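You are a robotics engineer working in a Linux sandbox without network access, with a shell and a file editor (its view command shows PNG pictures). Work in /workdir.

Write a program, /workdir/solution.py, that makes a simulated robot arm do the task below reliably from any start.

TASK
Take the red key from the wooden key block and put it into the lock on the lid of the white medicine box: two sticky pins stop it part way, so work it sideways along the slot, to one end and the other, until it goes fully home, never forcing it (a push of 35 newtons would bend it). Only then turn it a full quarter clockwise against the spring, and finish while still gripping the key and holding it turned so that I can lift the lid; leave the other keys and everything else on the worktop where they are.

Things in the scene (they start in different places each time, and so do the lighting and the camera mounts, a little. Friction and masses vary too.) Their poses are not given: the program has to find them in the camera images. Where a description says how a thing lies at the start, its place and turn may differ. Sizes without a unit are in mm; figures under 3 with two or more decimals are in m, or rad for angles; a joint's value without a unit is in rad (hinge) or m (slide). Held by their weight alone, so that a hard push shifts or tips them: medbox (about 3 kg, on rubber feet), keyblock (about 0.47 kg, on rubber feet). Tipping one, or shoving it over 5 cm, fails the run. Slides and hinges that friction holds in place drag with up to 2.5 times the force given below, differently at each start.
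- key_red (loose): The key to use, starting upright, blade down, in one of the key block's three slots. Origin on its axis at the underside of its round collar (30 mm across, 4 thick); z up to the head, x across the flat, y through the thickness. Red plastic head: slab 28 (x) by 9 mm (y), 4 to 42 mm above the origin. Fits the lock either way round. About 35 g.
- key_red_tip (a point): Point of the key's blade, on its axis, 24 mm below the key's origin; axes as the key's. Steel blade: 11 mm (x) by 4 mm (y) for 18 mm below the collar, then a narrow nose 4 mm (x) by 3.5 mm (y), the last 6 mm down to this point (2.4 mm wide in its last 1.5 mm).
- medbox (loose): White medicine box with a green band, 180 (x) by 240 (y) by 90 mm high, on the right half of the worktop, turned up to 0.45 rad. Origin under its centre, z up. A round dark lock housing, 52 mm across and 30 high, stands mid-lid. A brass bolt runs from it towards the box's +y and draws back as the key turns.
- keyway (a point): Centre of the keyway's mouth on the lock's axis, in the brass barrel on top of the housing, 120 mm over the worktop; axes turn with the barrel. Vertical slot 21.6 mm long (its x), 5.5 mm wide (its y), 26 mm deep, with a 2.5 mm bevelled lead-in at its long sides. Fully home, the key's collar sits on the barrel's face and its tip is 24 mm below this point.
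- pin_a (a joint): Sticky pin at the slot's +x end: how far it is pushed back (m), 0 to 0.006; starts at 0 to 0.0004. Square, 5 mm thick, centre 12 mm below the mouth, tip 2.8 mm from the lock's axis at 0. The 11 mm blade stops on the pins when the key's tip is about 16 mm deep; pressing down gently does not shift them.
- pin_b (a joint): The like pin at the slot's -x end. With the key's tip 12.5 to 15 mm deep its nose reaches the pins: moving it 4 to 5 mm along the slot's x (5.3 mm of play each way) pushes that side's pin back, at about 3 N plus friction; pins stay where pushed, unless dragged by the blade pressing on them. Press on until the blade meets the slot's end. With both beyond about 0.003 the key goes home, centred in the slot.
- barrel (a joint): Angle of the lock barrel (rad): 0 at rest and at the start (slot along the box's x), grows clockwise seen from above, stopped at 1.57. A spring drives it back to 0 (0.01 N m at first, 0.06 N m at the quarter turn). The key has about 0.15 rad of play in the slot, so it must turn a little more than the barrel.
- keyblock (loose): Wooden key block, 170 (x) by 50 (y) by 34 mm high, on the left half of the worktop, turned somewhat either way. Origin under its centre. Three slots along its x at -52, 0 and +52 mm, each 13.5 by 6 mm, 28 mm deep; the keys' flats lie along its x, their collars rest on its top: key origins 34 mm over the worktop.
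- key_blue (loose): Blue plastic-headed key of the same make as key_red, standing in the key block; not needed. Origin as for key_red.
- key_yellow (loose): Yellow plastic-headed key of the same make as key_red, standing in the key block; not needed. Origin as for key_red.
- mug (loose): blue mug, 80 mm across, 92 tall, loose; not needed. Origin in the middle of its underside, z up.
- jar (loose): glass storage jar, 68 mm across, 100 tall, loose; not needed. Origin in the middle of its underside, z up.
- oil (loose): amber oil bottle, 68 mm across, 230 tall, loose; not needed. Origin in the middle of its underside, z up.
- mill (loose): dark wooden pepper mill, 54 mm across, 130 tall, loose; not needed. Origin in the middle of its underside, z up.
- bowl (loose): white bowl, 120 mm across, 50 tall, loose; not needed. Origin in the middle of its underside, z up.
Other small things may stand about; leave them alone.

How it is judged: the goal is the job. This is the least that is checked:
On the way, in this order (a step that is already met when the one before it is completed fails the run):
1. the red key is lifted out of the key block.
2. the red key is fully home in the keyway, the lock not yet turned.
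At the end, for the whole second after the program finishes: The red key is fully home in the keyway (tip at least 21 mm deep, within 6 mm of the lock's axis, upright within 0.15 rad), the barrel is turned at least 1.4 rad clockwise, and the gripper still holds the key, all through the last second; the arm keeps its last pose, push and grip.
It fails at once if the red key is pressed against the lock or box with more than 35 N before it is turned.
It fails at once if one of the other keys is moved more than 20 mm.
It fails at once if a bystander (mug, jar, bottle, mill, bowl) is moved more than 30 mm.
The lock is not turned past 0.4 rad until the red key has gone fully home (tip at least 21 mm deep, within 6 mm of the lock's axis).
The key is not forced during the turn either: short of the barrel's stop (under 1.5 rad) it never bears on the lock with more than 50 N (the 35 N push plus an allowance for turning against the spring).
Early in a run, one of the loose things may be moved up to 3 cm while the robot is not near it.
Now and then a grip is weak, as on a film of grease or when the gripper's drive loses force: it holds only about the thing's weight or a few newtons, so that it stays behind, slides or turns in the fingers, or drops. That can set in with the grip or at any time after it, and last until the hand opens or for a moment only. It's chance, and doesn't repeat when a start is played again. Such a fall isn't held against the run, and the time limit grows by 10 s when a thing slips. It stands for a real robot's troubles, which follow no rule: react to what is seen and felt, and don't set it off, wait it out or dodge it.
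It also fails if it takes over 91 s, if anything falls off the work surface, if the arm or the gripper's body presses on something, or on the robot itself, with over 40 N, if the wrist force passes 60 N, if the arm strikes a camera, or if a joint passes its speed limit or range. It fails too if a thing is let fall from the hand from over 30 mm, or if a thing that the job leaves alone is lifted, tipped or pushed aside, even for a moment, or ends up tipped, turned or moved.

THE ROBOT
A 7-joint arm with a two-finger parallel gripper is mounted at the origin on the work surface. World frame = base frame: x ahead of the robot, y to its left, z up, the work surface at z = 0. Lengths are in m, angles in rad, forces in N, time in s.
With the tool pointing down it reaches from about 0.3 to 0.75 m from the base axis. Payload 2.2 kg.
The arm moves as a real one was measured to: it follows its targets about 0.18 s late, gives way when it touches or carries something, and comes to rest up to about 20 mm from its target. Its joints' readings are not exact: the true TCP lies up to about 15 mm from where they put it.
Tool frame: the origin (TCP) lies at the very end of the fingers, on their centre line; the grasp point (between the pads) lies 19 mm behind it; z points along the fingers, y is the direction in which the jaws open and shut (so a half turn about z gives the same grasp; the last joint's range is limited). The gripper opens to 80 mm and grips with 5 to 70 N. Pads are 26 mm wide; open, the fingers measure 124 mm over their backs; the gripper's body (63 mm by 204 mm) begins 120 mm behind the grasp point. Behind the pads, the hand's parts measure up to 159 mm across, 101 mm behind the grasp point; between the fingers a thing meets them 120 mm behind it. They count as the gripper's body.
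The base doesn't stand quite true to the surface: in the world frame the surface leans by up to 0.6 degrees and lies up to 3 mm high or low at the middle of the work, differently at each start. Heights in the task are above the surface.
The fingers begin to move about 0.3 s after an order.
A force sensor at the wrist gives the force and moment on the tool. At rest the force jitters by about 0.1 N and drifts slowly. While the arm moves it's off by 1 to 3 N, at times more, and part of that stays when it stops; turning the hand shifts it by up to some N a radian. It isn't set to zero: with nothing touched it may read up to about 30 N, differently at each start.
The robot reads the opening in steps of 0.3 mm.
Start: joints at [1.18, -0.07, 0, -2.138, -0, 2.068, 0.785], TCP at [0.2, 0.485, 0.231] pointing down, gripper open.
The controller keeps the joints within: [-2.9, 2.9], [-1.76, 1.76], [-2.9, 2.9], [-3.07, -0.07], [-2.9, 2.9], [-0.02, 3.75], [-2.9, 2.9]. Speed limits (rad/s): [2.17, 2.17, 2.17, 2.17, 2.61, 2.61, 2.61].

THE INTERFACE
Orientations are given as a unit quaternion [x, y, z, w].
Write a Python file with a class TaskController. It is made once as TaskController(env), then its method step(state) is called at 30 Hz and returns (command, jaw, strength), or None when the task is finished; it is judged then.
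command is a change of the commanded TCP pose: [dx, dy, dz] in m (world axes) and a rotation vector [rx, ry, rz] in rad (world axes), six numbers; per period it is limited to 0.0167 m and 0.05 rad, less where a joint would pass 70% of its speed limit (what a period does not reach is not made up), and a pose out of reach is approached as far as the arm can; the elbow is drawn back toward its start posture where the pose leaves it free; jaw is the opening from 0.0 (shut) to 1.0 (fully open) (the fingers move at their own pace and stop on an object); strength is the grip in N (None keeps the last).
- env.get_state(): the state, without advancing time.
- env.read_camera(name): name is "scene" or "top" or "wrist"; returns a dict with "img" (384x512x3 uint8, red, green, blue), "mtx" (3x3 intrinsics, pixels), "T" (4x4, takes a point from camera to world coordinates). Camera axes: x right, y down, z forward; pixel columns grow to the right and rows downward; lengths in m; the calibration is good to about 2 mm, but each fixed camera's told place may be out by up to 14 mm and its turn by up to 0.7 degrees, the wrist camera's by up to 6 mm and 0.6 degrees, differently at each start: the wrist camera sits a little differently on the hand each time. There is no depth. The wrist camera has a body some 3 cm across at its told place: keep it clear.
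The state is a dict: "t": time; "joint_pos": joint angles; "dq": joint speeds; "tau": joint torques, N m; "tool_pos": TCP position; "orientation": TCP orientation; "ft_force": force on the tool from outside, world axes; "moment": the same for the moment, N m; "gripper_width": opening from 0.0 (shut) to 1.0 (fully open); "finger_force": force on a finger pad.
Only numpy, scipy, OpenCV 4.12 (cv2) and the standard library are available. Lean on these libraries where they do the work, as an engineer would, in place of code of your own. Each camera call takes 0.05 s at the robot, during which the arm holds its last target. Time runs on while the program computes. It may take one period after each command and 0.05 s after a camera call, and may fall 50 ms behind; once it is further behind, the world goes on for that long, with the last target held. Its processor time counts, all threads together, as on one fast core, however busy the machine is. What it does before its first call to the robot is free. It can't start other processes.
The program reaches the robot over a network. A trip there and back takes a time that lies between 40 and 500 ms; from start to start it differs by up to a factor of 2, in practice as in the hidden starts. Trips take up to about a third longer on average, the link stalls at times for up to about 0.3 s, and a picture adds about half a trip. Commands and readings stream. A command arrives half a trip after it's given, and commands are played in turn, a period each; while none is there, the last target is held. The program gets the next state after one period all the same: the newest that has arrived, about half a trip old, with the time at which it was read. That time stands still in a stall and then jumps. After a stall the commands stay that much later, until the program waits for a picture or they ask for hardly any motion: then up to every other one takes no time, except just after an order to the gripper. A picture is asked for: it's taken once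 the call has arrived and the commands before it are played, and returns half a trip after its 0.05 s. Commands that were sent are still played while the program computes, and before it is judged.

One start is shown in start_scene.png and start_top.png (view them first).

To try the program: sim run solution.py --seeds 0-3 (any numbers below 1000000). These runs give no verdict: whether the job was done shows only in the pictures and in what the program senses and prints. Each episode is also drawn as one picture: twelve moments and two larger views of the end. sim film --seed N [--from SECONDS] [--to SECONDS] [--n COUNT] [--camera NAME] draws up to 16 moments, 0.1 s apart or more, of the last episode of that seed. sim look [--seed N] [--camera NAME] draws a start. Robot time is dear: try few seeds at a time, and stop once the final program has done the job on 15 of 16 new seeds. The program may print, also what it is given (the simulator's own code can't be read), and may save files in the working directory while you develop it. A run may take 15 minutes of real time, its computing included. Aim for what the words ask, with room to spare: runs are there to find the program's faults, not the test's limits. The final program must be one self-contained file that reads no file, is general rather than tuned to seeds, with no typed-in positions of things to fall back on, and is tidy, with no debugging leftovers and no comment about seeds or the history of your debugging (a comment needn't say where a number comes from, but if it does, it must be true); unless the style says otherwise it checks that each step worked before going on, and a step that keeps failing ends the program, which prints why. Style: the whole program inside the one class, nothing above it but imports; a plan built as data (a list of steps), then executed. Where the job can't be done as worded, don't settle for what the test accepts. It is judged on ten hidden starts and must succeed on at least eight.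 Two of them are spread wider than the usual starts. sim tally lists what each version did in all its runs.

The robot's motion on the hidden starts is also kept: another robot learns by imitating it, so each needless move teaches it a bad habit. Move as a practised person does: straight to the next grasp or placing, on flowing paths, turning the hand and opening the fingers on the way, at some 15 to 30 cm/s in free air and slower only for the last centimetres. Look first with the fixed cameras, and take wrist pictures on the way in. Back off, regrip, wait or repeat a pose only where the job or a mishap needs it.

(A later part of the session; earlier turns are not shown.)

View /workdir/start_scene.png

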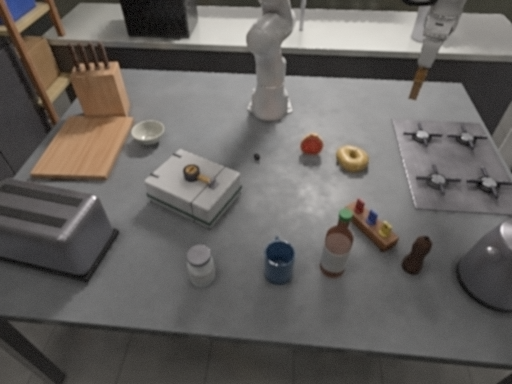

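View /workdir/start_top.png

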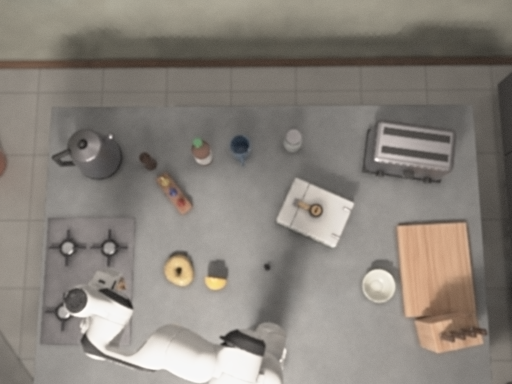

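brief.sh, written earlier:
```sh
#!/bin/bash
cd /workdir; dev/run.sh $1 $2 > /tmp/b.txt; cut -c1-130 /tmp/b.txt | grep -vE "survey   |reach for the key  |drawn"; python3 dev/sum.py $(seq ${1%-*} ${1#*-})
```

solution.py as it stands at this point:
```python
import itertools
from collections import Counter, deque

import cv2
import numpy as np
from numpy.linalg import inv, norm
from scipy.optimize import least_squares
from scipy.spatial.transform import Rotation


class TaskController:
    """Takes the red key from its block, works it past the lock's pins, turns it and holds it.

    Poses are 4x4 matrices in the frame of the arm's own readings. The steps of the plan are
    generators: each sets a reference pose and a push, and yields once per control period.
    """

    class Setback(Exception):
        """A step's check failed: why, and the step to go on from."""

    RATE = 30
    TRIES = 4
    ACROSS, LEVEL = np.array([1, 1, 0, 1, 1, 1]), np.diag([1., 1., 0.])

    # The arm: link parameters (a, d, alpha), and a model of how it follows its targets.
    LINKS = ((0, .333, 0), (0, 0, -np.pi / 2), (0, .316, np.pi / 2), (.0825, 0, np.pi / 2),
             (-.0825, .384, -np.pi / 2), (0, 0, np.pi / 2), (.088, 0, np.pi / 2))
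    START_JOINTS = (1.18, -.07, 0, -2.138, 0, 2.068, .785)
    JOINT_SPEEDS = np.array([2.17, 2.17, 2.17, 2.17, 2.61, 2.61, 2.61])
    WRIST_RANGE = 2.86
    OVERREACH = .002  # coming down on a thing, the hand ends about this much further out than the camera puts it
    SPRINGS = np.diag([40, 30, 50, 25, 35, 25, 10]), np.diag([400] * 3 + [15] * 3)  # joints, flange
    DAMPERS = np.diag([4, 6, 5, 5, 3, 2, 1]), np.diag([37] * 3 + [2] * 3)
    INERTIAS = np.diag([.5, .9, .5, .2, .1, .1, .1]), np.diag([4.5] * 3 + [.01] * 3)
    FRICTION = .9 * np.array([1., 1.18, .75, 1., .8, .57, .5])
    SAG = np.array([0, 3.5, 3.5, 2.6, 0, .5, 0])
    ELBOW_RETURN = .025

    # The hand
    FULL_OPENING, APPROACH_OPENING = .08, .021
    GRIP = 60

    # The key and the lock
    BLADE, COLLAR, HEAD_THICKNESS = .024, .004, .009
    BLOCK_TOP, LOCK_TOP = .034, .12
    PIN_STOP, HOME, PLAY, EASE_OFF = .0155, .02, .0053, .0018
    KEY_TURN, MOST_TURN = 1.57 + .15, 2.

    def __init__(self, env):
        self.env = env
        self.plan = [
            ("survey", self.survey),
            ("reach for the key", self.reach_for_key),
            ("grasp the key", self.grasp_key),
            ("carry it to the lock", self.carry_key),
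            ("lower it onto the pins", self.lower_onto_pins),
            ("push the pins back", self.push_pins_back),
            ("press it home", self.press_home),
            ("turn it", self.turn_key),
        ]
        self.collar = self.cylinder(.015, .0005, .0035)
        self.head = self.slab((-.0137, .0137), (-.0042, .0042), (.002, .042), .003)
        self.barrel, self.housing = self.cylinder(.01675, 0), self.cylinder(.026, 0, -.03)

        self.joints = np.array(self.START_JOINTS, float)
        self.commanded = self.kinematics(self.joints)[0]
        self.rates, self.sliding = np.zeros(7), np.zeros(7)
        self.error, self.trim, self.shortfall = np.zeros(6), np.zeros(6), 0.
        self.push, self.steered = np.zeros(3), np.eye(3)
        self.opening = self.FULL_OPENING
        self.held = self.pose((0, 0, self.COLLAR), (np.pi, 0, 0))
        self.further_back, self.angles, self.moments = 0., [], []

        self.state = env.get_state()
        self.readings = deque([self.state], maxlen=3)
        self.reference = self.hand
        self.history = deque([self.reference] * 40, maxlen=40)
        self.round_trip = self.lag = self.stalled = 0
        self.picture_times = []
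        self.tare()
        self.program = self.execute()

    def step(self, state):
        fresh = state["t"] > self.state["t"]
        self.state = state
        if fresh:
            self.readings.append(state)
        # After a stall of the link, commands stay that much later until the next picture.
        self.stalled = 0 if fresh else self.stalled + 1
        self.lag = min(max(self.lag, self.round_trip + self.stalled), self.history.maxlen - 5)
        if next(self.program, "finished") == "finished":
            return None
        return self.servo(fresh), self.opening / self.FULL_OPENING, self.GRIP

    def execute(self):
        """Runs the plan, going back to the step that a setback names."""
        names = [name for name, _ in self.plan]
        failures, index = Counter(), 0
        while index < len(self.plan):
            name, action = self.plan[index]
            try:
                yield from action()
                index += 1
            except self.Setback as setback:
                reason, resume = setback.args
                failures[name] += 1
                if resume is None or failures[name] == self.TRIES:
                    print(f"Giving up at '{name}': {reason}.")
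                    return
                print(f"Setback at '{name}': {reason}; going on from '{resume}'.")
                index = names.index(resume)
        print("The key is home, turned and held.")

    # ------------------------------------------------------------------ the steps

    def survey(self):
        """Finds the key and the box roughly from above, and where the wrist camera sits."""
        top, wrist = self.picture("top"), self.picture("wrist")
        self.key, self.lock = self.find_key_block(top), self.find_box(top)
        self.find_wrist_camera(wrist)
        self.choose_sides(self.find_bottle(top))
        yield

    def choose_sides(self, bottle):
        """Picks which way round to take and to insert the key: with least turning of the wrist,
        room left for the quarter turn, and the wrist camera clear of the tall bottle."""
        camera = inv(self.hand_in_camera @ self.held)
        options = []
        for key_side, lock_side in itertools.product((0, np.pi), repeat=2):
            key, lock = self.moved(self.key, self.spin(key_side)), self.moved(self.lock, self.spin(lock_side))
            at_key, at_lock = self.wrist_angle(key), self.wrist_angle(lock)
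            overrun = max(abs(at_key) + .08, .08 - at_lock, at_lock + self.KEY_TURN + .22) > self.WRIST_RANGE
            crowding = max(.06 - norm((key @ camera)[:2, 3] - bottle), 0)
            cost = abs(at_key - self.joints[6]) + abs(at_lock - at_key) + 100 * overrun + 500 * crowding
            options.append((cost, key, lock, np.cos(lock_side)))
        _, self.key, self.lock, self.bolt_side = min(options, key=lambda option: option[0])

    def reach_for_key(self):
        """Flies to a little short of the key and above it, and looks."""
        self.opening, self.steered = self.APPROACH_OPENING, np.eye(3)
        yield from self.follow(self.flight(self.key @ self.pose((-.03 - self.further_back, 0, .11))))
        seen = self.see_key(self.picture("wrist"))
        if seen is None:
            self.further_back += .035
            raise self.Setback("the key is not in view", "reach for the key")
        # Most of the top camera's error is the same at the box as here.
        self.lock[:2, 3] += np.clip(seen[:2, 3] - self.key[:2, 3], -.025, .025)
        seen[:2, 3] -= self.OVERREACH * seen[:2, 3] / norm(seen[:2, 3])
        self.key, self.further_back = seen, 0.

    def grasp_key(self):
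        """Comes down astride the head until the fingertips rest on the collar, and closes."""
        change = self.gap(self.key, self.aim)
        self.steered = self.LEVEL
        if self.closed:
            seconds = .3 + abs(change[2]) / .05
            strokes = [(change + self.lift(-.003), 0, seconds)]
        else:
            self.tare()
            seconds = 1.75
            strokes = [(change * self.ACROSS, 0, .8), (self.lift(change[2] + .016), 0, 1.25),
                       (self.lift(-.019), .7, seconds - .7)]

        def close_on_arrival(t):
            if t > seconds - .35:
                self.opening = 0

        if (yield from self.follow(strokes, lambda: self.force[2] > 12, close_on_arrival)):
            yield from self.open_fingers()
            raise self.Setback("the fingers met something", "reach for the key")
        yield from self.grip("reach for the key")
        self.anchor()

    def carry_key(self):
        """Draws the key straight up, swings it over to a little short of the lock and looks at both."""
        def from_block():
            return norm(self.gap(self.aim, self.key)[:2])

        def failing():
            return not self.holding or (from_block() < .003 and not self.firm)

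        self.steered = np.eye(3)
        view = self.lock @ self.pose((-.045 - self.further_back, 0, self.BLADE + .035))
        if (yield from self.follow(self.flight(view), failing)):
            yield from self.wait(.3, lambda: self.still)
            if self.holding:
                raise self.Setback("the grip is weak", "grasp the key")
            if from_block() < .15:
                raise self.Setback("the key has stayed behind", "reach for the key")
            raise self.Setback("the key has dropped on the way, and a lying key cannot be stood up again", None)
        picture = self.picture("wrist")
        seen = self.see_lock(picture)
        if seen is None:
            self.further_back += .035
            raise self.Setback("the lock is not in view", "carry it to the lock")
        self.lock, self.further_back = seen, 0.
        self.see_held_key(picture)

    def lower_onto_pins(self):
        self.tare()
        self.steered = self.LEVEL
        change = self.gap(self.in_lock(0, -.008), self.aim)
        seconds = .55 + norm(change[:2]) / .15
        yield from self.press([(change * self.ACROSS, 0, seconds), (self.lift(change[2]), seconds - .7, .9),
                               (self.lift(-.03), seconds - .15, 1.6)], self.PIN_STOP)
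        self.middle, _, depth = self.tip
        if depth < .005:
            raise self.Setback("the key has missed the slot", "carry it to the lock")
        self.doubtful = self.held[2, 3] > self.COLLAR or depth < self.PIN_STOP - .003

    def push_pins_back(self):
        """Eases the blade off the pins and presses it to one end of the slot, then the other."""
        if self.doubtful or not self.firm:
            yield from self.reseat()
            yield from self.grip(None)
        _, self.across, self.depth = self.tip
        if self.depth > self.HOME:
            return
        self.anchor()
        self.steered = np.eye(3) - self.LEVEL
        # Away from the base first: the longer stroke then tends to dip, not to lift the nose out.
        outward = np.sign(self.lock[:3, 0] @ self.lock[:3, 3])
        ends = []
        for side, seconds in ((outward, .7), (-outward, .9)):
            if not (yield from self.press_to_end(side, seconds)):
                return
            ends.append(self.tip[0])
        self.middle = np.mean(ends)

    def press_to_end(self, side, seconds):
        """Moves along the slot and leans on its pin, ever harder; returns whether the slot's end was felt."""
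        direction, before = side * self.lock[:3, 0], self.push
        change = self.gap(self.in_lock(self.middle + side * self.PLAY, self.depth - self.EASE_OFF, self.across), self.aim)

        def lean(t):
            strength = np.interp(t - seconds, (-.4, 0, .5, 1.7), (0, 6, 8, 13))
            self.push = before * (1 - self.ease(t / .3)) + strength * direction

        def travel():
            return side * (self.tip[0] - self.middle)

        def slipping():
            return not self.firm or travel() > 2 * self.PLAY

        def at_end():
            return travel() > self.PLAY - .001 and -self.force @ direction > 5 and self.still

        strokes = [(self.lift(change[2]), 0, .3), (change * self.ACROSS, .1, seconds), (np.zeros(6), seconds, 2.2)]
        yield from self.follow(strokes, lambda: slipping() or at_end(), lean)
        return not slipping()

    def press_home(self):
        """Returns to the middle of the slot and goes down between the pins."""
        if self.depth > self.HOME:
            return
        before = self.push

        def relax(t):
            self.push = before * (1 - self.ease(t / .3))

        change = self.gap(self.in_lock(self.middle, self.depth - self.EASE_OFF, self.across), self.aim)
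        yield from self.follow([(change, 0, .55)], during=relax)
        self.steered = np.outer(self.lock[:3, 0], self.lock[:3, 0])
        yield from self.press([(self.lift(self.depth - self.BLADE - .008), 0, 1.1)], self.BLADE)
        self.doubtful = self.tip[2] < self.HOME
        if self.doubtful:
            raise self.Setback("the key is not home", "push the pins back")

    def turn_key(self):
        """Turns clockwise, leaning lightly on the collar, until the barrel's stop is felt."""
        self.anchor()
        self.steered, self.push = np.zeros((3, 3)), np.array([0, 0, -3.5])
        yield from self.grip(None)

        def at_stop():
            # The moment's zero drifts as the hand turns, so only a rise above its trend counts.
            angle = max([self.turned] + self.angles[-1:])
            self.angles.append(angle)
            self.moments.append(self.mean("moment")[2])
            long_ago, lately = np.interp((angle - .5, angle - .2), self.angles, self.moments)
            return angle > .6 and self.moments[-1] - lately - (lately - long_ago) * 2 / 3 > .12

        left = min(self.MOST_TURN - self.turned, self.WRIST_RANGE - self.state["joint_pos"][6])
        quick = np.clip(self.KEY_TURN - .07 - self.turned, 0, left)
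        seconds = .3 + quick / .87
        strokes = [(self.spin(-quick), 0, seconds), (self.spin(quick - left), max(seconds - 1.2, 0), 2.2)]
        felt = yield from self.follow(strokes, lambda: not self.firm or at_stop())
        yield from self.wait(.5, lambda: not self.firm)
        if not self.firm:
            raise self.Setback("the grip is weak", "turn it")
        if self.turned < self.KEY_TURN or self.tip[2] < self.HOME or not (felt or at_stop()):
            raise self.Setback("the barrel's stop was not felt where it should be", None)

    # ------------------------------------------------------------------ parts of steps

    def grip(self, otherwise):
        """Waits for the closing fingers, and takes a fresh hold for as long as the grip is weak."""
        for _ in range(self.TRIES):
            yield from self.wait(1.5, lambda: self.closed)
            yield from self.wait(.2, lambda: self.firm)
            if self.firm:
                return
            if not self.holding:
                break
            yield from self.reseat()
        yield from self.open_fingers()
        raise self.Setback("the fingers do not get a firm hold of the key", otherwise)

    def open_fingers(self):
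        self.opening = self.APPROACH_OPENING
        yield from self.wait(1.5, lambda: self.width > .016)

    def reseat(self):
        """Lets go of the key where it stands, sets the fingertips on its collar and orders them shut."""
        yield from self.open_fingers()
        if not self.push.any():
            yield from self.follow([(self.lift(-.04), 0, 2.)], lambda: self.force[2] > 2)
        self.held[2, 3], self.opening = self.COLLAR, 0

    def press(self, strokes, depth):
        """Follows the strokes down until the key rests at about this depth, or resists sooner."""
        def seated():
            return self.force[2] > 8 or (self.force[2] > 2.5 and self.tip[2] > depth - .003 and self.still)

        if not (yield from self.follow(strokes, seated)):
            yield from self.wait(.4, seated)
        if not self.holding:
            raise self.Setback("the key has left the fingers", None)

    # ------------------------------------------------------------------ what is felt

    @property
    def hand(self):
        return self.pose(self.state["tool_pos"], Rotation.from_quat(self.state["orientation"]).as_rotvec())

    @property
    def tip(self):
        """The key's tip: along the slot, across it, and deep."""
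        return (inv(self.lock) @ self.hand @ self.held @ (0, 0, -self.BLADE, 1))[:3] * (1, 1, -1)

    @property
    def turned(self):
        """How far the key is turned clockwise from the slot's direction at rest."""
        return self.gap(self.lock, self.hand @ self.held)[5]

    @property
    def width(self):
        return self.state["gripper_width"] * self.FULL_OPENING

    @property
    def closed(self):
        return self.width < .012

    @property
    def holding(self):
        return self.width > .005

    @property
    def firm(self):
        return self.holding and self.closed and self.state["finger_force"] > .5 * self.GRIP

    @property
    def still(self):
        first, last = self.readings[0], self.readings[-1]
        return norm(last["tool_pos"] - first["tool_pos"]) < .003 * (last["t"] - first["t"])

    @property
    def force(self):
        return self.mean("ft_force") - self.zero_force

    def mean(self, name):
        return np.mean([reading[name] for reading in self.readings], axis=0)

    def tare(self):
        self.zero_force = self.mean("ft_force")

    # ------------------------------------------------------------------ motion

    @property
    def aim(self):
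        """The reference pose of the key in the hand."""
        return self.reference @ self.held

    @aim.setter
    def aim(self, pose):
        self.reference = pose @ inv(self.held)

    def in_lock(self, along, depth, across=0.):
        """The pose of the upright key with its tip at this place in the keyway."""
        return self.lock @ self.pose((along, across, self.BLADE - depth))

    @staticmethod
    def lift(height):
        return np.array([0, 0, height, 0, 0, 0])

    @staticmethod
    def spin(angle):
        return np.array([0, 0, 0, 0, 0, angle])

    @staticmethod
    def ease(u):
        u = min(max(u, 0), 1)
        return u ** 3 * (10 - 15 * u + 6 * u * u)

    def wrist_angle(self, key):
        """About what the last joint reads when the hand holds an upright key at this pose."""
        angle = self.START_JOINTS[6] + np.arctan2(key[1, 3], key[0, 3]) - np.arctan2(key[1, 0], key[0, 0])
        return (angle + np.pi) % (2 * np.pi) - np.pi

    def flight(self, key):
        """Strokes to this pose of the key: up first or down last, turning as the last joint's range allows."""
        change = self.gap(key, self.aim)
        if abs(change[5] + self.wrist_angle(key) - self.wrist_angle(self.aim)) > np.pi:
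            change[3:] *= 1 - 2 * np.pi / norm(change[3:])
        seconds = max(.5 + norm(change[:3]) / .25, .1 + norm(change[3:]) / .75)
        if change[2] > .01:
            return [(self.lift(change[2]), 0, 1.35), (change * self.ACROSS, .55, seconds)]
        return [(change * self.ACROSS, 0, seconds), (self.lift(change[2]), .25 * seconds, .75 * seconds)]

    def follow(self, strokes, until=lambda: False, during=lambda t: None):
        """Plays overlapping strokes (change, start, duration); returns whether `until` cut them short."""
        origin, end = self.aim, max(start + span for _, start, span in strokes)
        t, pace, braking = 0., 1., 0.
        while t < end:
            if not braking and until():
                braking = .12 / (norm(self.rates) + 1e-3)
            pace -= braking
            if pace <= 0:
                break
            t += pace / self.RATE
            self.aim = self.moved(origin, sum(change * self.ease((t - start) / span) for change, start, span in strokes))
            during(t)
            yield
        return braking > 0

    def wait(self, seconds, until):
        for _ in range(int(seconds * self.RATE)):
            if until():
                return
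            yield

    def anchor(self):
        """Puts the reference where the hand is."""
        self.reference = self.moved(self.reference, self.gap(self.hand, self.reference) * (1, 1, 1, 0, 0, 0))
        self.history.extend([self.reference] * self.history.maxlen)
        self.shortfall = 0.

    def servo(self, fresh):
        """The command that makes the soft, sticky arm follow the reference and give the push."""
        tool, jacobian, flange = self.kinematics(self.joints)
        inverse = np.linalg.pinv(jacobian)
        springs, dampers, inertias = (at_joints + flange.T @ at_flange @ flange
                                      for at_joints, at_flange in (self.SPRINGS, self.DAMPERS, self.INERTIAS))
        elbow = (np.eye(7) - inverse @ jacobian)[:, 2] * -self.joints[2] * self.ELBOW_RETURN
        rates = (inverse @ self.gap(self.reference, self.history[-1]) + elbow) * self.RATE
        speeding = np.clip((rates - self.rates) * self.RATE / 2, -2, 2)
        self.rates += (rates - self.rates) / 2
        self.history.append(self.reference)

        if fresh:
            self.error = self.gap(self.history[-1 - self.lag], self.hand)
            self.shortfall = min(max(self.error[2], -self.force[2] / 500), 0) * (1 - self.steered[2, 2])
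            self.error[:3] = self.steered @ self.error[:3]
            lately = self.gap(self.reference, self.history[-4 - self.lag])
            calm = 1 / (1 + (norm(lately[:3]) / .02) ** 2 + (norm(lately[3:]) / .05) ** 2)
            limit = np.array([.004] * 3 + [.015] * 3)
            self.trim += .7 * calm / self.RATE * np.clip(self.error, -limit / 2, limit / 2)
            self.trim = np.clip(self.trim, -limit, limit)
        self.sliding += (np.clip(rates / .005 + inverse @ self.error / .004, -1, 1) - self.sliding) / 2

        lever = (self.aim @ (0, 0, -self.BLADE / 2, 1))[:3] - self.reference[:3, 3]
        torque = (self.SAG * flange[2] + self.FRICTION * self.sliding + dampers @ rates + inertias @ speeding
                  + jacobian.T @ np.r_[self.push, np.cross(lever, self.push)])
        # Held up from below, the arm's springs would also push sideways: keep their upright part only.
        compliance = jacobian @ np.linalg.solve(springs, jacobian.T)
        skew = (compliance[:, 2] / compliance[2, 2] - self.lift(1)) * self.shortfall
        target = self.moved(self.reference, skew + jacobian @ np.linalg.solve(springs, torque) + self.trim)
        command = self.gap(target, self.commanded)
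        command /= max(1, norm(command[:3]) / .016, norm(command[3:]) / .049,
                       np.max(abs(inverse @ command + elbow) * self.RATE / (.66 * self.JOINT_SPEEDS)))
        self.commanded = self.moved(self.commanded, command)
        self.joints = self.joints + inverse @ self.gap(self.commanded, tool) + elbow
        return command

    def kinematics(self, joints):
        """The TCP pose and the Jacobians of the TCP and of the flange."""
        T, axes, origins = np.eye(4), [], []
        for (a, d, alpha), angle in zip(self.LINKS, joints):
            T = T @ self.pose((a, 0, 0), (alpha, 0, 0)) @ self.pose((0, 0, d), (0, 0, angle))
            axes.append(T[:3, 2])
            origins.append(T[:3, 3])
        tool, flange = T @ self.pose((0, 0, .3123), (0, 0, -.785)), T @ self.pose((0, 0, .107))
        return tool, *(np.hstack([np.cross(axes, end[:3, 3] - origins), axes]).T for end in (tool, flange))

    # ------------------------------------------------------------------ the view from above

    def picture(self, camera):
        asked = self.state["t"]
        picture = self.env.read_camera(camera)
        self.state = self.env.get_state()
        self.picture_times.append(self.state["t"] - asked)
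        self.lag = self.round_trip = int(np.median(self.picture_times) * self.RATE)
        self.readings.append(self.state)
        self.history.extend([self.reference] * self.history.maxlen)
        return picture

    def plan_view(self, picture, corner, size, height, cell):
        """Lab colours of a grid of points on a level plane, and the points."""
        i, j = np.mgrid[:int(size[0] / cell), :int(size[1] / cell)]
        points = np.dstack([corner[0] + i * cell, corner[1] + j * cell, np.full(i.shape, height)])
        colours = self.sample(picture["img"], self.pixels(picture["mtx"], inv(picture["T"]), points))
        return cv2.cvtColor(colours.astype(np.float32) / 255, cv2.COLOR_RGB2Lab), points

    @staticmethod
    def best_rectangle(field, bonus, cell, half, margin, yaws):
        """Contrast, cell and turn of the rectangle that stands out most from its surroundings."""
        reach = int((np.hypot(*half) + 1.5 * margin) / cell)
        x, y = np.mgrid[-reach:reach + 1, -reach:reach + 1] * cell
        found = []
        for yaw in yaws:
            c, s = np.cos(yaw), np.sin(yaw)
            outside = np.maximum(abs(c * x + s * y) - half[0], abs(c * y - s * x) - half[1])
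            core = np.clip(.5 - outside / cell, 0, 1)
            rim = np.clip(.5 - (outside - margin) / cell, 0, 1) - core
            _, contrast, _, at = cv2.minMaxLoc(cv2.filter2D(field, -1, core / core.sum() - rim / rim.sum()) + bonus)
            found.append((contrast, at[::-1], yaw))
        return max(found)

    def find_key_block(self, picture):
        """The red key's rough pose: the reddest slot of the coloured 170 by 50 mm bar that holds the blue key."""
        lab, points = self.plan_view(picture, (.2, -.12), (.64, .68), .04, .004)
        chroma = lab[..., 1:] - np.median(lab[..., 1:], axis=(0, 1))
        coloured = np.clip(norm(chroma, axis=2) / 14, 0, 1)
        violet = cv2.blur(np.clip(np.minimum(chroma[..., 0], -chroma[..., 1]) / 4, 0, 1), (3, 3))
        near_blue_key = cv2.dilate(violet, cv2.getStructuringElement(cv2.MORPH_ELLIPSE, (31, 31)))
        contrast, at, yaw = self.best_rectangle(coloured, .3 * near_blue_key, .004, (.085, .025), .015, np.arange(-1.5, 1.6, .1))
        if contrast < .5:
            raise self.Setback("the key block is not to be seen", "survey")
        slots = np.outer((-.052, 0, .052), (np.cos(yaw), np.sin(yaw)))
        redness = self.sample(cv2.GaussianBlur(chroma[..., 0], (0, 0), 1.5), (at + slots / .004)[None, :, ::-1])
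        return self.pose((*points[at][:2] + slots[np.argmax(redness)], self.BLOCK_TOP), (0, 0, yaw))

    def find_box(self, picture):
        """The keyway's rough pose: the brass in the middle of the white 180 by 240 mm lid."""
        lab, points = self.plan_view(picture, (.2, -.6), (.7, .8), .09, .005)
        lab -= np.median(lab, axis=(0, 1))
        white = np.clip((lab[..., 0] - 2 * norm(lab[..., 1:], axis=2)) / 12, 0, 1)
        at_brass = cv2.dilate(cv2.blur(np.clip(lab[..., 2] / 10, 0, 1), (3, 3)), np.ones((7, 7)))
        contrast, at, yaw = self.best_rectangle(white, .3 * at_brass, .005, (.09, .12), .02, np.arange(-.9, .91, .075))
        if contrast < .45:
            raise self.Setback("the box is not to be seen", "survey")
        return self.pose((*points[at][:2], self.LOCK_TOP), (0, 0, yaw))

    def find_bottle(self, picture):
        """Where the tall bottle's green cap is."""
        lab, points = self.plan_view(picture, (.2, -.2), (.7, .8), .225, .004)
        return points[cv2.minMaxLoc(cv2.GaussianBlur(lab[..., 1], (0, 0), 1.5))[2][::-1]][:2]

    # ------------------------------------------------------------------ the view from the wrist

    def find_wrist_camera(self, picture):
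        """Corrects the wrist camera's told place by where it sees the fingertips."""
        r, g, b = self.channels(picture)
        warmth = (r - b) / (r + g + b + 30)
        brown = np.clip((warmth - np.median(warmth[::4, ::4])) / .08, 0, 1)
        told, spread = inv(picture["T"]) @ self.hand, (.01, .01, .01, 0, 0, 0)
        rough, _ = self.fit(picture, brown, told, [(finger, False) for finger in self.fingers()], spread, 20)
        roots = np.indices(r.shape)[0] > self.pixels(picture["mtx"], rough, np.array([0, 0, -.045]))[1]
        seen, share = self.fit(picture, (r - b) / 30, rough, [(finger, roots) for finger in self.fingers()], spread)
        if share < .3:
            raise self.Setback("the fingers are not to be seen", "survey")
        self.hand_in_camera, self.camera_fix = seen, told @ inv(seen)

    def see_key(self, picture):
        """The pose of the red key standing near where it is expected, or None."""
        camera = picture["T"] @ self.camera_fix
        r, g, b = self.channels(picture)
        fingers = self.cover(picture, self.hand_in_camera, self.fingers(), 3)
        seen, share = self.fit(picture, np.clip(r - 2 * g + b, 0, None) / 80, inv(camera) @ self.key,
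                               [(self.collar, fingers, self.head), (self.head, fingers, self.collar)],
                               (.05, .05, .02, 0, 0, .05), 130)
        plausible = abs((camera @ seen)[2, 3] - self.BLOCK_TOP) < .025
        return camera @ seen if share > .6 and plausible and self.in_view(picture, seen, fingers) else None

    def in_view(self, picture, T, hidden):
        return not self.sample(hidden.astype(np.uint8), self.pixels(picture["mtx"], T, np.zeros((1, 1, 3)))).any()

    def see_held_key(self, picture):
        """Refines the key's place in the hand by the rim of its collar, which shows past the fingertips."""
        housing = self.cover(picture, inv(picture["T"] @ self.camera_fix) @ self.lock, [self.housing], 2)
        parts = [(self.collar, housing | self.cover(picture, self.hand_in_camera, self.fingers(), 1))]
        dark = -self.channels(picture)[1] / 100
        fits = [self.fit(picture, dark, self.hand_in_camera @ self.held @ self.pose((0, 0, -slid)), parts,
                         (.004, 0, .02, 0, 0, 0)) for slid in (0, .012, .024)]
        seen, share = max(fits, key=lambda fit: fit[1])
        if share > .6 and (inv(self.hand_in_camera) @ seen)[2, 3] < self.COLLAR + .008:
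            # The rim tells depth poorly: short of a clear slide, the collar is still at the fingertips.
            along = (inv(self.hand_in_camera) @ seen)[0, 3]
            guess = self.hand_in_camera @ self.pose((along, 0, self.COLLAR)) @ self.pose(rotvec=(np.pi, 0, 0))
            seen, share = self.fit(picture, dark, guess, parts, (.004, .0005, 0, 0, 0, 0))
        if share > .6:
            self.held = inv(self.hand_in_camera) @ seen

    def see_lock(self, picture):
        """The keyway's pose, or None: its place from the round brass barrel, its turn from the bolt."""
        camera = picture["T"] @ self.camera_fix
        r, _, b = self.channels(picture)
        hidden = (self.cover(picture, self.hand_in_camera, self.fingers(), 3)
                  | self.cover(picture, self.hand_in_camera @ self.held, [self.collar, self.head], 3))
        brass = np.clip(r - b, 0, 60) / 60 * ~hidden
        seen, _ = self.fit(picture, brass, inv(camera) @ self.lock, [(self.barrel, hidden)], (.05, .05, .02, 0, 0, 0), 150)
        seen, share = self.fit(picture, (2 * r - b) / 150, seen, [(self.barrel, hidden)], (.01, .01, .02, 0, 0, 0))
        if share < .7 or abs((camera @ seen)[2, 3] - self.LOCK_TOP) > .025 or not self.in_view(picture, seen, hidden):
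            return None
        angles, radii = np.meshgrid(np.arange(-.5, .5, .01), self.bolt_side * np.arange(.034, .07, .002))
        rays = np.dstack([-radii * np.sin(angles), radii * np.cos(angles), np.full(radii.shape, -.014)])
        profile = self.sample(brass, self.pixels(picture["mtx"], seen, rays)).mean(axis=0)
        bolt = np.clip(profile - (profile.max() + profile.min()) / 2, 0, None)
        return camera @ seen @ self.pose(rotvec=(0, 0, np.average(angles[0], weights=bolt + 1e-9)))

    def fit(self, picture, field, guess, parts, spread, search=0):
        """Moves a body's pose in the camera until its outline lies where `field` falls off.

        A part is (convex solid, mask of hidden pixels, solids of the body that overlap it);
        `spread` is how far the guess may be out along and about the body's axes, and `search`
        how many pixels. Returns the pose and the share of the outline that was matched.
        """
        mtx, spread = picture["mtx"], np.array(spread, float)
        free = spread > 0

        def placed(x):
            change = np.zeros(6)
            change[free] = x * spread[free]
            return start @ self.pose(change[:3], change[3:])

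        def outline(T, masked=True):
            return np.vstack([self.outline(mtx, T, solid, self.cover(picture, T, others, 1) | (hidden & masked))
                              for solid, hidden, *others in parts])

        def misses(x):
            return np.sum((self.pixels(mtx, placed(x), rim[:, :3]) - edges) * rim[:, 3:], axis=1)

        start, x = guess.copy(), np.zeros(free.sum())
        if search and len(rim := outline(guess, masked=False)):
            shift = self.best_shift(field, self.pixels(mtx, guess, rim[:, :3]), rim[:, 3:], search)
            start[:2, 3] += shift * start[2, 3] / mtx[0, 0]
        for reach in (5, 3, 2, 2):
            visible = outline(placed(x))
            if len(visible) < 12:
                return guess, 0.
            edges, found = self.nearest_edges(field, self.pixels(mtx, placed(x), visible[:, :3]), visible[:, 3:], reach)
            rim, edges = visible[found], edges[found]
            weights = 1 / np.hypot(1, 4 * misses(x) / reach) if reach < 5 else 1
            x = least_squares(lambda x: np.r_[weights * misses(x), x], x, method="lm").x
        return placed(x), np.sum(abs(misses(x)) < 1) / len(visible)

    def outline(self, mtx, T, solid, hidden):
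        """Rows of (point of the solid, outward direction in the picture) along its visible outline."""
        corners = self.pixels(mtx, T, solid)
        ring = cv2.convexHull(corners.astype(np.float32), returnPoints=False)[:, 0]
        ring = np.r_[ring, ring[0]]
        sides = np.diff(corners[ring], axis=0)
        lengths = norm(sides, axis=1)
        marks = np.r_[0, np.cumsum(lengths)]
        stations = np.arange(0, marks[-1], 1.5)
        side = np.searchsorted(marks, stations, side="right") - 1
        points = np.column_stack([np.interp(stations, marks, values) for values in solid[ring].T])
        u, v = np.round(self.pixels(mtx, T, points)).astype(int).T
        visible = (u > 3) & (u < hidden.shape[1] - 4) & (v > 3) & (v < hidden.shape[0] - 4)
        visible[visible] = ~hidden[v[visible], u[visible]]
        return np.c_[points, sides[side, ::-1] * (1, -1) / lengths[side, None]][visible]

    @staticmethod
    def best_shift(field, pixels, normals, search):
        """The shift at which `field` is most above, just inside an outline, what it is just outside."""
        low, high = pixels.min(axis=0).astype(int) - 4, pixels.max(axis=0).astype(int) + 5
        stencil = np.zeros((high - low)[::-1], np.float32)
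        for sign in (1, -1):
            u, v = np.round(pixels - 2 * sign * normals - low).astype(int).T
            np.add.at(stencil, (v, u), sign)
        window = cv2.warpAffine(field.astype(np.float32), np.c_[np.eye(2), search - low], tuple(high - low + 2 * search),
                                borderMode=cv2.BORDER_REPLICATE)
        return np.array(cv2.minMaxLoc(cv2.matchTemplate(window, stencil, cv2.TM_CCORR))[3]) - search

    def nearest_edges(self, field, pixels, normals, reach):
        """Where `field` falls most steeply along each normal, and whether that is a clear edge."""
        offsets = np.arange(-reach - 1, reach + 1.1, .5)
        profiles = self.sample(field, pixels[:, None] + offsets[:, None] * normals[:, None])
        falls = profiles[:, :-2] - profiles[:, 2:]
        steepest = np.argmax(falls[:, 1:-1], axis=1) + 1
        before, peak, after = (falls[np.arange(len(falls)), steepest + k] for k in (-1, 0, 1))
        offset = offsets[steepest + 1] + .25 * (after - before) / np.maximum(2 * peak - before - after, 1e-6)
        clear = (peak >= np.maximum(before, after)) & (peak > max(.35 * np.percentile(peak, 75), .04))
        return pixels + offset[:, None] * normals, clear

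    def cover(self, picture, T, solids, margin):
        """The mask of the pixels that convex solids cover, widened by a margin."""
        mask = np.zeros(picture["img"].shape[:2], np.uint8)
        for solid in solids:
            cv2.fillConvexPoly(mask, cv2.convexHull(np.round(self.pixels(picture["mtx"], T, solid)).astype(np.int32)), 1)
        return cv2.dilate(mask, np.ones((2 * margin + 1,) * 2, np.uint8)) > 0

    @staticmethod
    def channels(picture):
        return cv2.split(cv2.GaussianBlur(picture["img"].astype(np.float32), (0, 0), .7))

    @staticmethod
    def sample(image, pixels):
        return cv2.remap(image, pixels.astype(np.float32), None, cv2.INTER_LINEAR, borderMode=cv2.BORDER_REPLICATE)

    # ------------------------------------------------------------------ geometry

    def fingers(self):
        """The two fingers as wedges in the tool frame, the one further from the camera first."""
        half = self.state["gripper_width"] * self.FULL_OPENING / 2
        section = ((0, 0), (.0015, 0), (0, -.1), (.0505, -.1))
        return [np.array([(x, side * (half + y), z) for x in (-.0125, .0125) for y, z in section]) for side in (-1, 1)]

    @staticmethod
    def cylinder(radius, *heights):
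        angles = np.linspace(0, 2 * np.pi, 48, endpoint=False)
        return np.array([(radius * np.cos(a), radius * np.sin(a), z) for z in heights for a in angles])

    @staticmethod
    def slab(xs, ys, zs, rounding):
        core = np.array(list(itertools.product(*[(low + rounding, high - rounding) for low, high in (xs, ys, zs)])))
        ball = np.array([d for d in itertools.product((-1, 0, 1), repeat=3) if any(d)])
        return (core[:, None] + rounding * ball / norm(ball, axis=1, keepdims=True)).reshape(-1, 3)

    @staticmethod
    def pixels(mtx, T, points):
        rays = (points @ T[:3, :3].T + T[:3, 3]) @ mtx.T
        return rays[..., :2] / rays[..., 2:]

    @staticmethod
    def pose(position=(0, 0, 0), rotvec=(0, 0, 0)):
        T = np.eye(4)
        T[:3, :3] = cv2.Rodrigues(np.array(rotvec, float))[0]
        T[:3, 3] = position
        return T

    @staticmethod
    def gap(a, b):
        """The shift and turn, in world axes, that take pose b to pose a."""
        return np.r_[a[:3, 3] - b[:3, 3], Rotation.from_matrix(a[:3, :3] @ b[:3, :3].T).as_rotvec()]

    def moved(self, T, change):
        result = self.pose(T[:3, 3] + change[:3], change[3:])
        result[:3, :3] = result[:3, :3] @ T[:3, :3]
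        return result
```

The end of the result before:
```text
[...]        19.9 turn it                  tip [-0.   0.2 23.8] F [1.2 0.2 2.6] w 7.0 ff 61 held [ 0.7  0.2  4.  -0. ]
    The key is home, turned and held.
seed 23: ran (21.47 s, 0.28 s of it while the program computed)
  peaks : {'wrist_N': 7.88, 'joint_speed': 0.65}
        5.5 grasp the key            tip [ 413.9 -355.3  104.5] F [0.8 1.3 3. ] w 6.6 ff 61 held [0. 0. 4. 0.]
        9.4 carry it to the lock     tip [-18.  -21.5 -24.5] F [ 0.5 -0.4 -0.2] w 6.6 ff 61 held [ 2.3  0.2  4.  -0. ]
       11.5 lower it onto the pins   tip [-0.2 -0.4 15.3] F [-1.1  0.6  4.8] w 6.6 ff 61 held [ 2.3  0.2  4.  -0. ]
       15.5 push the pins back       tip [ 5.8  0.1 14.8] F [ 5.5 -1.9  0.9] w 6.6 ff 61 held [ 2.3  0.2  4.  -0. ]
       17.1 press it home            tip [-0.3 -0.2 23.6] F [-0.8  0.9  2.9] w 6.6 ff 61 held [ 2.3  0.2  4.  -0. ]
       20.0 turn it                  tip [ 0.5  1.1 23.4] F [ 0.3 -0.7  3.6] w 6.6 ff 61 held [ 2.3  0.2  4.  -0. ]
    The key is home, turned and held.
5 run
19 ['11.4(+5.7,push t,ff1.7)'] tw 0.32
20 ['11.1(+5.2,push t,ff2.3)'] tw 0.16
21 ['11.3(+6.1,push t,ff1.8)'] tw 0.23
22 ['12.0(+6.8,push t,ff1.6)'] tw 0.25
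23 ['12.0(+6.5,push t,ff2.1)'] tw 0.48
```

```bash
cd /workdir; sed -i 's/self.doubtful = self.held\[2, 3\] > self.COLLAR or/self.doubtful = self.held[2, 3] > 2 * self.COLLAR or/' solution.py
cat > dev/inject.tpl <<'E'

Logged = TaskController
class TaskController(Logged):
    PHASE, DELAY, HIDE = @@
    weak = 0
    def step(s, state):
        if s.weak == 1 and s.HIDE and state['finger_force'] > 2: state = dict(state, finger_force=60.)
        out = super().step(state)
        if out is None: return None
        if s.weak == 0 and s.marks[-1][1].startswith(s.PHASE) and state['t'] > s.marks[-1][0] + s.DELAY:
            s.weak = 1; print('   >>> weak at', state['t'])
        if s.weak == 1 and out[1] > .1: s.weak = 2
        return out[0], out[1], 5 if s.weak == 1 else out[2]
E
i=30; for c in "'carry',1.2,False" "'push',0.9,False" "'turn',1.2,False" "'carry',1.2,True" "'turn',2.3,False"; do sed "s/@@/$c/" dev/inject.tpl > /tmp/inj.py; echo "== $c"; dev/brief.sh $i-$i /tmp/inj.py; i=$((i+1)); done
```

```text
== 'carry',1.2,False
seed 30: ran (28.73 s, 0.23 s of it while the program computed)
  peaks : {'wrist_N': 8.94, 'joint_speed': 0.55}
        5.5 grasp the key            tip [157.7 356.6 105.9] F [-0.4 -1.4  3.1] w 6.6 ff 57 held [0. 0. 4. 0.]
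        5.5 carry it to the lock     tip [157.7 356.6 106. ] F [-0.7 -1.5  3. ] w 8.0 ff 20 held [0. 0. 4. 0.]
    Setback at 'carry it to the lock': the grip is weak; going on from 'grasp the key'.
        7.2 grasp the key            tip [157.1 356.9 106.3] F [ 0.2 -0.1  2.5] w 6.6 ff 58 held [0. 0. 4. 0.]
        7.3 carry it to the lock     tip [157.1 357.  106.3] F [ 0.2 -0.2  2.4] w 7.6 ff 26 held [0. 0. 4. 0.]
    Setback at 'carry it to the lock': the grip is weak; going on from 'grasp the key'.
        9.0 grasp the key            tip [156.8 357.1 106.3] F [ 0.6 -0.   2.7] w 6.6 ff 59 held [0. 0. 4. 0.]
       >>> weak at 10.1917
       12.1 carry it to the lock     tip [-61.2   1.  -31.7] F [-0.2 -0.1 -0.6] w 8.6 ff 7 held [-1.1  0.2  4.  -0. ]
       14.3 lower it onto the pins   tip [ 0.6 -0.6 15.2] F [-0.6 -0.1  3.9] w 8.6 ff 7 held [-1.1  0.2  4.  -0. ]
       15.9 push the pins back       tip [ 0.2 -0.5 14.4] F [ 0.1 -0.1  0.2] w 8.3 ff 17 held [-1.1  0.2  4.  -0. ]
       17.7 press it home            tip [ 2.1 -0.7 16.3] F [-0.1  0.2  8. ] w 8.6 ff 11 held [-1.1  0.2  4.  -0. ]
    Setback at 'press it home': the key is not home; going on from 'push the pins back'.
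       22.4 push the pins back       tip [-5.1 -0.9 16.4] F [7.5 1.3 1.6] w 6.6 ff 60 held [-1.1  0.2  4.  -0. ]
       24.1 press it home            tip [ 1.3 -0.1 24.4] F [-0.7 -0.1  3.6] w 6.6 ff 60 held [-1.1  0.2  4.  -0. ]
       27.1 turn it                  tip [-0.4 -1.5 24.5] F [-2.2 -0.4  7.6] w 6.6 ff 61 held [-1.1  0.2  4.  -0. ]
    The key is home, turned and held.
1 run
30 ['5.5(+0.1,grasp ,ff3.8)', '7.3(+0.1,grasp ,ff2.3)', '10.4(+1.4,carry ,ff7.2)', '14.8(+0.3,push t,ff1.3)', '18.3(+2.8,push t,ff3.8)'] tw 0.25
== 'push',0.9,False
seed 31: ran (24.9 s, 0.18 s of it while the program computed)
  peaks : {'wrist_N': 9.48, 'joint_speed': 0.54}
        5.6 grasp the key            tip [ 38.5 303.8 103. ] F [0.2 1.6 2.1] w 7.0 ff 61 held [0. 0. 4. 0.]
        8.3 carry it to the lock     tip [-27.   -7.6 -30.7] F [-0.6  0.6  0.1] w 7.0 ff 61 held [-0.4  0.1  4.   0. ]
       10.4 lower it onto the pins   tip [-0.2  0.9 14.5] F [-1.3  0.9  5. ] w 7.0 ff 61 held [-0.4  0.1  4.   0. ]
       >>> weak at 11.35
       11.7 push the pins back       tip [ 6.3  1.4 12.5] F [-5.1 -0.1 -0.3] w 8.6 ff 7 held [-0.4  0.1  4.   0. ]
       13.5 press it home            tip [ 3.3  1.1 15.1] F [-0.9  0.9  8.4] w 8.6 ff 6 held [-0.4  0.1  4.   0. ]
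    Setback at 'press it home': the key is not home; going on from 'push the pins back'.
       18.4 push the pins back       tip [-4.5  0.9 14.9] F [ 7.3 -0.5 -0.4] w 7.0 ff 61 held [-0.4  0.1  4.   0. ]
       20.1 press it home            tip [ 0.3  2.  22.6] F [-1.   0.3  4.4] w 7.0 ff 62 held [-0.4  0.1  4.   0. ]
       23.3 turn it                  tip [ 1.1  1.9 22.8] F [ 1.  -1.3  2.6] w 7.0 ff 62 held [-0.4  0.1  4.   0. ]
    The key is home, turned and held.
1 run
31 ['11.7(+6.1,press ,ff5.7)', '14.2(+0.3,push t,ff3.5)'] tw 0.23
== 'turn',1.2,False
seed 32: ran (21.24 s, 0.21 s of it while the program computed)
  peaks : {'wrist_N': 6.79, 'joint_speed': 0.55}
        5.4 grasp the key            tip [ 63.1 305.2 102.2] F [-0.3  0.2  0.7] w 7.0 ff 60 held [0. 0. 4. 0.]
        8.1 carry it to the lock     tip [-66.6  -1.2 -28.1] F [ 0.1 -0.1 -0.2] w 6.6 ff 60 held [0.5 0.1 4.  0. ]
       10.4 lower it onto the pins   tip [ 0.9  0.4 15.1] F [-0.7  1.   3.8] w 6.6 ff 60 held [0.5 0.1 4.  0. ]
       13.0 push the pins back       tip [-6.3  0.3 14.6] F [ 6.1 -0.4  0.1] w 6.6 ff 61 held [0.5 0.1 4.  0. ]
       14.6 press it home            tip [ 0.6  0.5 23.5] F [-0.8  0.7  3.6] w 6.6 ff 61 held [0.5 0.1 4.  0. ]
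       >>> weak at 15.8167
       16.4 turn it                  tip [ 0.4  1.3 23.5] F [2.4 0.5 1.7] w 8.6 ff 6 held [0.5 0.1 4.  0. ]
    Setback at 'turn it': the grip is weak; going on from 'turn it'.
       19.8 turn it                  tip [ 1.6  3.8 23.4] F [2.  1.1 1.5] w 7.0 ff 60 held [0.5 0.1 4.  0. ]
    The key is home, turned and held.
1 run
32 ['16.0(+10.6,turn i,ff5.9)', '17.1(+0.3,turn i,ff2.2)'] tw 0.15
== 'carry',1.2,True
seed 33: ran (31.12 s, 0.22 s of it while the program computed)
  peaks : {'wrist_N': 12.67, 'joint_speed': 0.54}
        4.5 grasp the key            tip [-225.7  399.1  105.5] F [-0.5  0.9  2.8] w 7.0 ff 61 held [0. 0. 4. 0.]
       >>> weak at 5.7917
        7.8 carry it to the lock     tip [-42.8 -10.6 -30.5] F [-0.9 -0.5 -0.9] w 8.6 ff 7 held [-0.5  0.2  4.  -0. ]
       10.0 lower it onto the pins   tip [ 0.9  0.3 15.2] F [-1.1  0.7  4.7] w 8.6 ff 60 held [-0.5  0.2  4.  -0. ]
       11.3 push the pins back       tip [11.6  0.6 11.1] F [-4.   1.5  0.3] w 8.6 ff 60 held [-0.5  0.2  4.  -0. ]
       12.7 press it home            tip [ 8.5  0.9 14.8] F [1.3 0.3 8.9] w 8.6 ff 60 held [-0.5  0.2  4.  -0. ]
    Setback at 'press it home': the key is not home; going on from 'push the pins back'.
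       18.1 push the pins back       tip [-3.4  1.4 14.8] F [11.  -2.5  1.4] w 6.6 ff 61 held [-0.5  0.2  4.  -0. ]
       19.7 press it home            tip [-0.3  1.3 16.4] F [-1.2  0.4  8.1] w 6.6 ff 62 held [-0.5  0.2  4.  -0. ]
    Setback at 'press it home': the key is not home; going on from 'push the pins back'.
       25.2 push the pins back       tip [-1.8  1.5 15.7] F [12.  -3.4 -0. ] w 6.6 ff 62 held [-0.5  0.2  4.  -0. ]
       26.7 press it home            tip [ 4.8  1.5 22.6] F [-0.8 -0.3  4.2] w 6.6 ff 62 held [-0.5  0.2  4.  -0. ]
       29.7 turn it                  tip [-1.5 -3.9 22.6] F [-3.6 -0.7  6.2] w 7.0 ff 62 held [-0.5  0.2  4.  -0. ]
    The key is home, turned and held.
1 run
33 ['12.7(+8.2,push t,ff60.6)', '13.2(+0.4,push t,ff3.1)', '20.2(+6.3,push t,ff2.8)'] tw 0.21
== 'turn',2.3,False
seed 34: ran (20.11 s, 0.19 s of it while the program computed)
  peaks : {'wrist_N': 6.92, 'joint_speed': 0.53}
        4.6 grasp the key            tip [-117.4  437.9  107. ] F [-1.3  2.1  3.9] w 7.0 ff 60 held [0. 0. 4. 0.]
        7.7 carry it to the lock     tip [-25.9  -0.5 -31.6] F [-0.8  0.2  0.2] w 7.0 ff 61 held [-0.   0.1  4.   0. ]
        9.8 lower it onto the pins   tip [ 1.   0.6 16.4] F [-0.6  0.4  5. ] w 7.0 ff 61 held [-0.   0.1  4.   0. ]
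       11.9 push the pins back       tip [-5.9  0.5 14.8] F [ 6.5  0.6 -1.1] w 7.0 ff 61 held [-0.   0.1  4.   0. ]
       13.5 press it home            tip [ 0.9  0.7 24.5] F [-0.4  0.3  3. ] w 7.0 ff 61 held [-0.   0.1  4.   0. ]
       >>> weak at 15.7833
       16.2 turn it                  tip [ 0.2  1.1 24.6] F [0.9 0.1 2.3] w 9.0 ff 8 held [-0.   0.1  4.   0. ]
    Setback at 'turn it': the grip is weak; going on from 'turn it'.
       18.5 turn it                  tip [ 1.3  3.5 24.7] F [0.  0.9 5.5] w 7.3 ff 60 held [-0.   0.1  4.   0. ]
    The key is home, turned and held.
1 run
34 ['16.1(+11.5,turn i,ff8.0)', '17.1(+0.3,turn i,ff2.8)'] tw -0.05
```

```bash
cd /workdir; python3 - <<'E'
s=open('solution.py').read()
a=s.index("        self.middle, _, depth = self.tip");b=s.index("    def turn_key")
s=s[:a]+'''        if self.tip[2] < .005:
            raise self.Setback("the key has missed the slot", "carry it to the lock")
        self.doubtful = self.held[2, 3] > 2 * self.COLLAR or self.tip[2] < self.PIN_STOP - .003

    def push_pins_back(self):
        """Eases the blade off the pins, presses it to one end of the slot and the other, and centres it."""
        if self.doubtful or not self.firm:
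            yield from self.reseat()
            yield from self.grip(None)
        middle, self.across, self.depth = self.tip
        if self.depth > self.HOME:
            return
        self.held[0, 3] -= middle
        self.anchor()
        self.steered = np.eye(3) - self.LEVEL
        # Away from the base first: the longer stroke then tends to dip, not to lift the nose out.
        outward = np.sign(self.lock[:3, 0] @ self.lock[:3, 3])
        ends = []
        for side, seconds in ((outward, .7), (-outward, .9)):
            self.doubtful = yield from self.press_to_end(side, seconds)
            if self.doubtful:
                break
            ends.append(self.tip[0])
        else:
            self.held[0, 3] -= np.mean(ends)
        yield from self.slide_along(0, .45, np.zeros_like, lambda: False, .55)
        if self.doubtful:
            raise self.Setback("the key slips in the fingers", "push the pins back")

    def press_home(self):
        self.steered = np.outer(self.lock[:3, 0], self.lock[:3, 0])
        yield from self.press([(self.lift(self.depth - self.BLADE - .008), 0, 1.1)], self.BLADE)
        self.doubtful = self.tip[2] < self.HOME
        if self.doubtful:
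            raise self.Setback("the key is not home", "push the pins back")

'''+s[b:]
s=s.replace("        yield from self.slide_along(0, .45, np.zeros_like, lambda: False, .55)\n","""        before = self.push

        def relax(t):
            self.push = before * (1 - self.ease(t / .3))

        yield from self.follow([(self.gap(self.above_pins(0), self.aim), 0, .55)], during=relax)
""")
s=s.replace('''    def press(self, strokes, depth):''','''    def above_pins(self, along):
        return self.in_lock(along, self.depth - self.EASE_OFF, self.across)

    def press_to_end(self, side, seconds):
        """Moves along the slot, leaning ever harder on its pin until the end is felt; returns whether the key slipped."""
        direction, before = side * self.lock[:3, 0], self.push
        change = self.gap(self.above_pins(side * self.PLAY), self.aim)

        def lean(t):
            strength = np.interp(t - seconds, (-.4, 0, .5, 1.7), (0, 6, 8, 13))
            self.push = before * (1 - self.ease(t / .3)) + strength * direction

        def slipping():
            return not self.firm or side * self.tip[0] > 2 * self.PLAY

        def at_end():
            return side * self.tip[0] > self.PLAY - .001 and -self.force @ direction > 5 and self.still

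        strokes = [(self.lift(change[2]), 0, .3), (change * self.ACROSS, .1, seconds), (np.zeros(6), seconds, 2.2)]
        yield from self.follow(strokes, lambda: slipping() or at_end(), lean)
        return slipping()

    def press(self, strokes, depth):''')
s=s.replace("return angle > .6 and self.moments[-1] - lately - (lately - long_ago) * 2 / 3 > .12","rise = self.moments[-1] - lately - (lately - long_ago) * 2 / 3\n            return rise > (.12 if angle > self.KEY_TURN + .08 else .25)")
s=s.replace("TRIES = 4","TRIES = 5")
open('solution.py','w').write(s)
E
cat > /tmp/slide.tpl <<'E'

Logged = TaskController
class TaskController(Logged):
    n = 0
    def step(s, state):
        out = super().step(state)
        if out is None: return None
        if s.n < @@ and s.marks[-1][1].startswith('carry') and state['t'] > s.marks[-1][0] + 1.5:
            s.n += 1; return out[0], .0095/.08, out[2]
        return out
E
cat > /tmp/stay.py <<'E'

Logged = TaskController
class TaskController(Logged):
    z0 = None; over = False
    def step(s, state):
        on = not s.over and s.marks and s.marks[-1][1].startswith('carry')
        if on:
            if s.z0 is None: s.z0 = state['tool_pos'][2]
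            s.over = state['tool_pos'][2] > s.z0 + .038
            state = dict(state, finger_force=60., gripper_width=.09)
        out = super().step(state)
        if out is None: return None
        if on and s.reference[2,3] < s.z0 + .03: return out[0], .011/.08, out[2]
        return out
E
sed 's/@@/2/' /tmp/slide.tpl > /tmp/inj.py; dev/brief.sh 35-35 /tmp/inj.py; sed 's/@@/4/' /tmp/slide.tpl > /tmp/inj.py; dev/brief.sh 36-36 /tmp/inj.py;  dev/brief.sh 37-37 /tmp/stay.py; sed "s/@@/'carry',1.2,True/" dev/inject.tpl > /tmp/inj.py;  dev/brief.sh 33-33 /tmp/inj.py
```

```text
seed 35: ran (19.22 s, 0.22 s of it while the program computed)
  peaks : {'wrist_N': 7.06, 'joint_speed': 0.53}
        5.7 grasp the key            tip [183.8 330.  102.7] F [-0.3  0.7  2.2] w 7.0 ff 60 held [0. 0. 4. 0.]
        8.7 carry it to the lock     tip [-51.   17.8 -30.1] F [-0.3  0.  -0.4] w 7.0 ff 60 held [1. 0. 4. 0.]
       11.0 lower it onto the pins   tip [ 0.8 -0.6 14.7] F [-0.7  0.6  4.3] w 7.0 ff 60 held [1. 0. 4. 0.]
       13.8 push the pins back       tip [-2.5 -0.3 12.7] F [0.2 0.1 0.1] w 6.6 ff 61 held [0.2 0.  4.  0. ]
       14.7 press it home            tip [ 0.5 -0.5 22.9] F [-0.1  0.2  3.5] w 6.6 ff 61 held [0.2 0.  4.  0. ]
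       17.8 turn it                  tip [ 1.2 -0.5 23. ] F [1.7 0.2 2.6] w 7.0 ff 61 held [0.2 0.  4.  0. ]
    The key is home, turned and held.
1 run
35 ['7.7(+2.1,carry ,ff60.3)'] tw 0.22
seed 36: ran (9.2 s, 0.18 s of it while the program computed)
  peaks : {'wrist_N': 3.52, 'joint_speed': 0.27}
        5.1 grasp the key            tip [ 29.4 484.  102.5] F [-0.   0.7  2.2] w 7.0 ff 60 held [0. 0. 4. 0.]
        7.7 carry it to the lock     tip [-30.9  84.4 -35.5] F [-0.9 -1.1  0.5] w 0.3 ff 0 held [0. 0. 4. 0.]
    Giving up at 'carry it to the lock': the key has dropped on the way, and a lying key cannot be stood up again.
1 run
36 ['7.1(+2.1,carry ,ff0.0)'] tw -0.02
seed 37: stopped at 0.56 s: the program stopped with an error, or used up its computing time (0.56 s)
  peaks : {'wrist_N': 0.03, 'joint_speed': 0.0}
    Traceback (most recent call last):
      File "/workdir/dev/logged.py", line 798, in step
        if on and s.reference[2,3] < s.z0 + .03: return out[0], .011/.08, out[2]
                                     ~~~~~^~~~~
    TypeError: unsupported operand type(s) for +: 'NoneType' and 'float'
1 run
seed 33: ran (22.12 s, 0.22 s of it while the program computed)
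  peaks : {'wrist_N': 8.22, 'joint_speed': 0.53}
        4.5 grasp the key            tip [-225.7  399.1  105.5] F [-0.5  0.9  2.8] w 7.0 ff 61 held [0. 0. 4. 0.]
       >>> weak at 5.7917
        7.8 carry it to the lock     tip [-42.8 -10.6 -30.5] F [-0.9 -0.5 -0.9] w 8.6 ff 7 held [-0.5  0.2  4.  -0. ]
       10.0 lower it onto the pins   tip [ 0.9  0.3 15.2] F [-1.1  0.7  4.7] w 8.6 ff 60 held [-0.5  0.2  4.  -0. ]
       11.9 push the pins back       tip [ 7.2  0.7 11.2] F [ 1.7 -0.   1.4] w 8.6 ff 60 held [-1.3  0.2  4.  -0. ]
    Setback at 'push the pins back': the key slips in the fingers; going on from 'push the pins back'.
       16.8 push the pins back       tip [-1.9  1.3 13.3] F [0.2 0.4 0.4] w 6.6 ff 60 held [-5.9  0.2  4.  -0. ]
       17.7 press it home            tip [-0.2  1.5 23.1] F [-1.   0.4  4. ] w 6.6 ff 60 held [-5.9  0.2  4.  -0. ]
       20.7 turn it                  tip [-0.4  0.7 23.2] F [0.2 0.2 4.5] w 6.6 ff 60 held [-5.9  0.2  4.  -0. ]
    The key is home, turned and held.
1 run
33 ['11.9(+7.4,push t,ff60.5)', '12.4(+0.4,push t,ff0.0)'] tw 0.24
Traceback (most recent call last):
  File "/workdir/dev/sum.py", line 3, in <module>
    d=pickle.load(open(f'data/run_{s}.pkl','rb'));L=d['log'];ev=[];last=0;prev=False
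                  ~~~~^^^^^^^^^^^^^^^^^^^^^^^^^^
FileNotFoundError: [Errno 2] No such file or directory: 'data/run_37.pkl'
```

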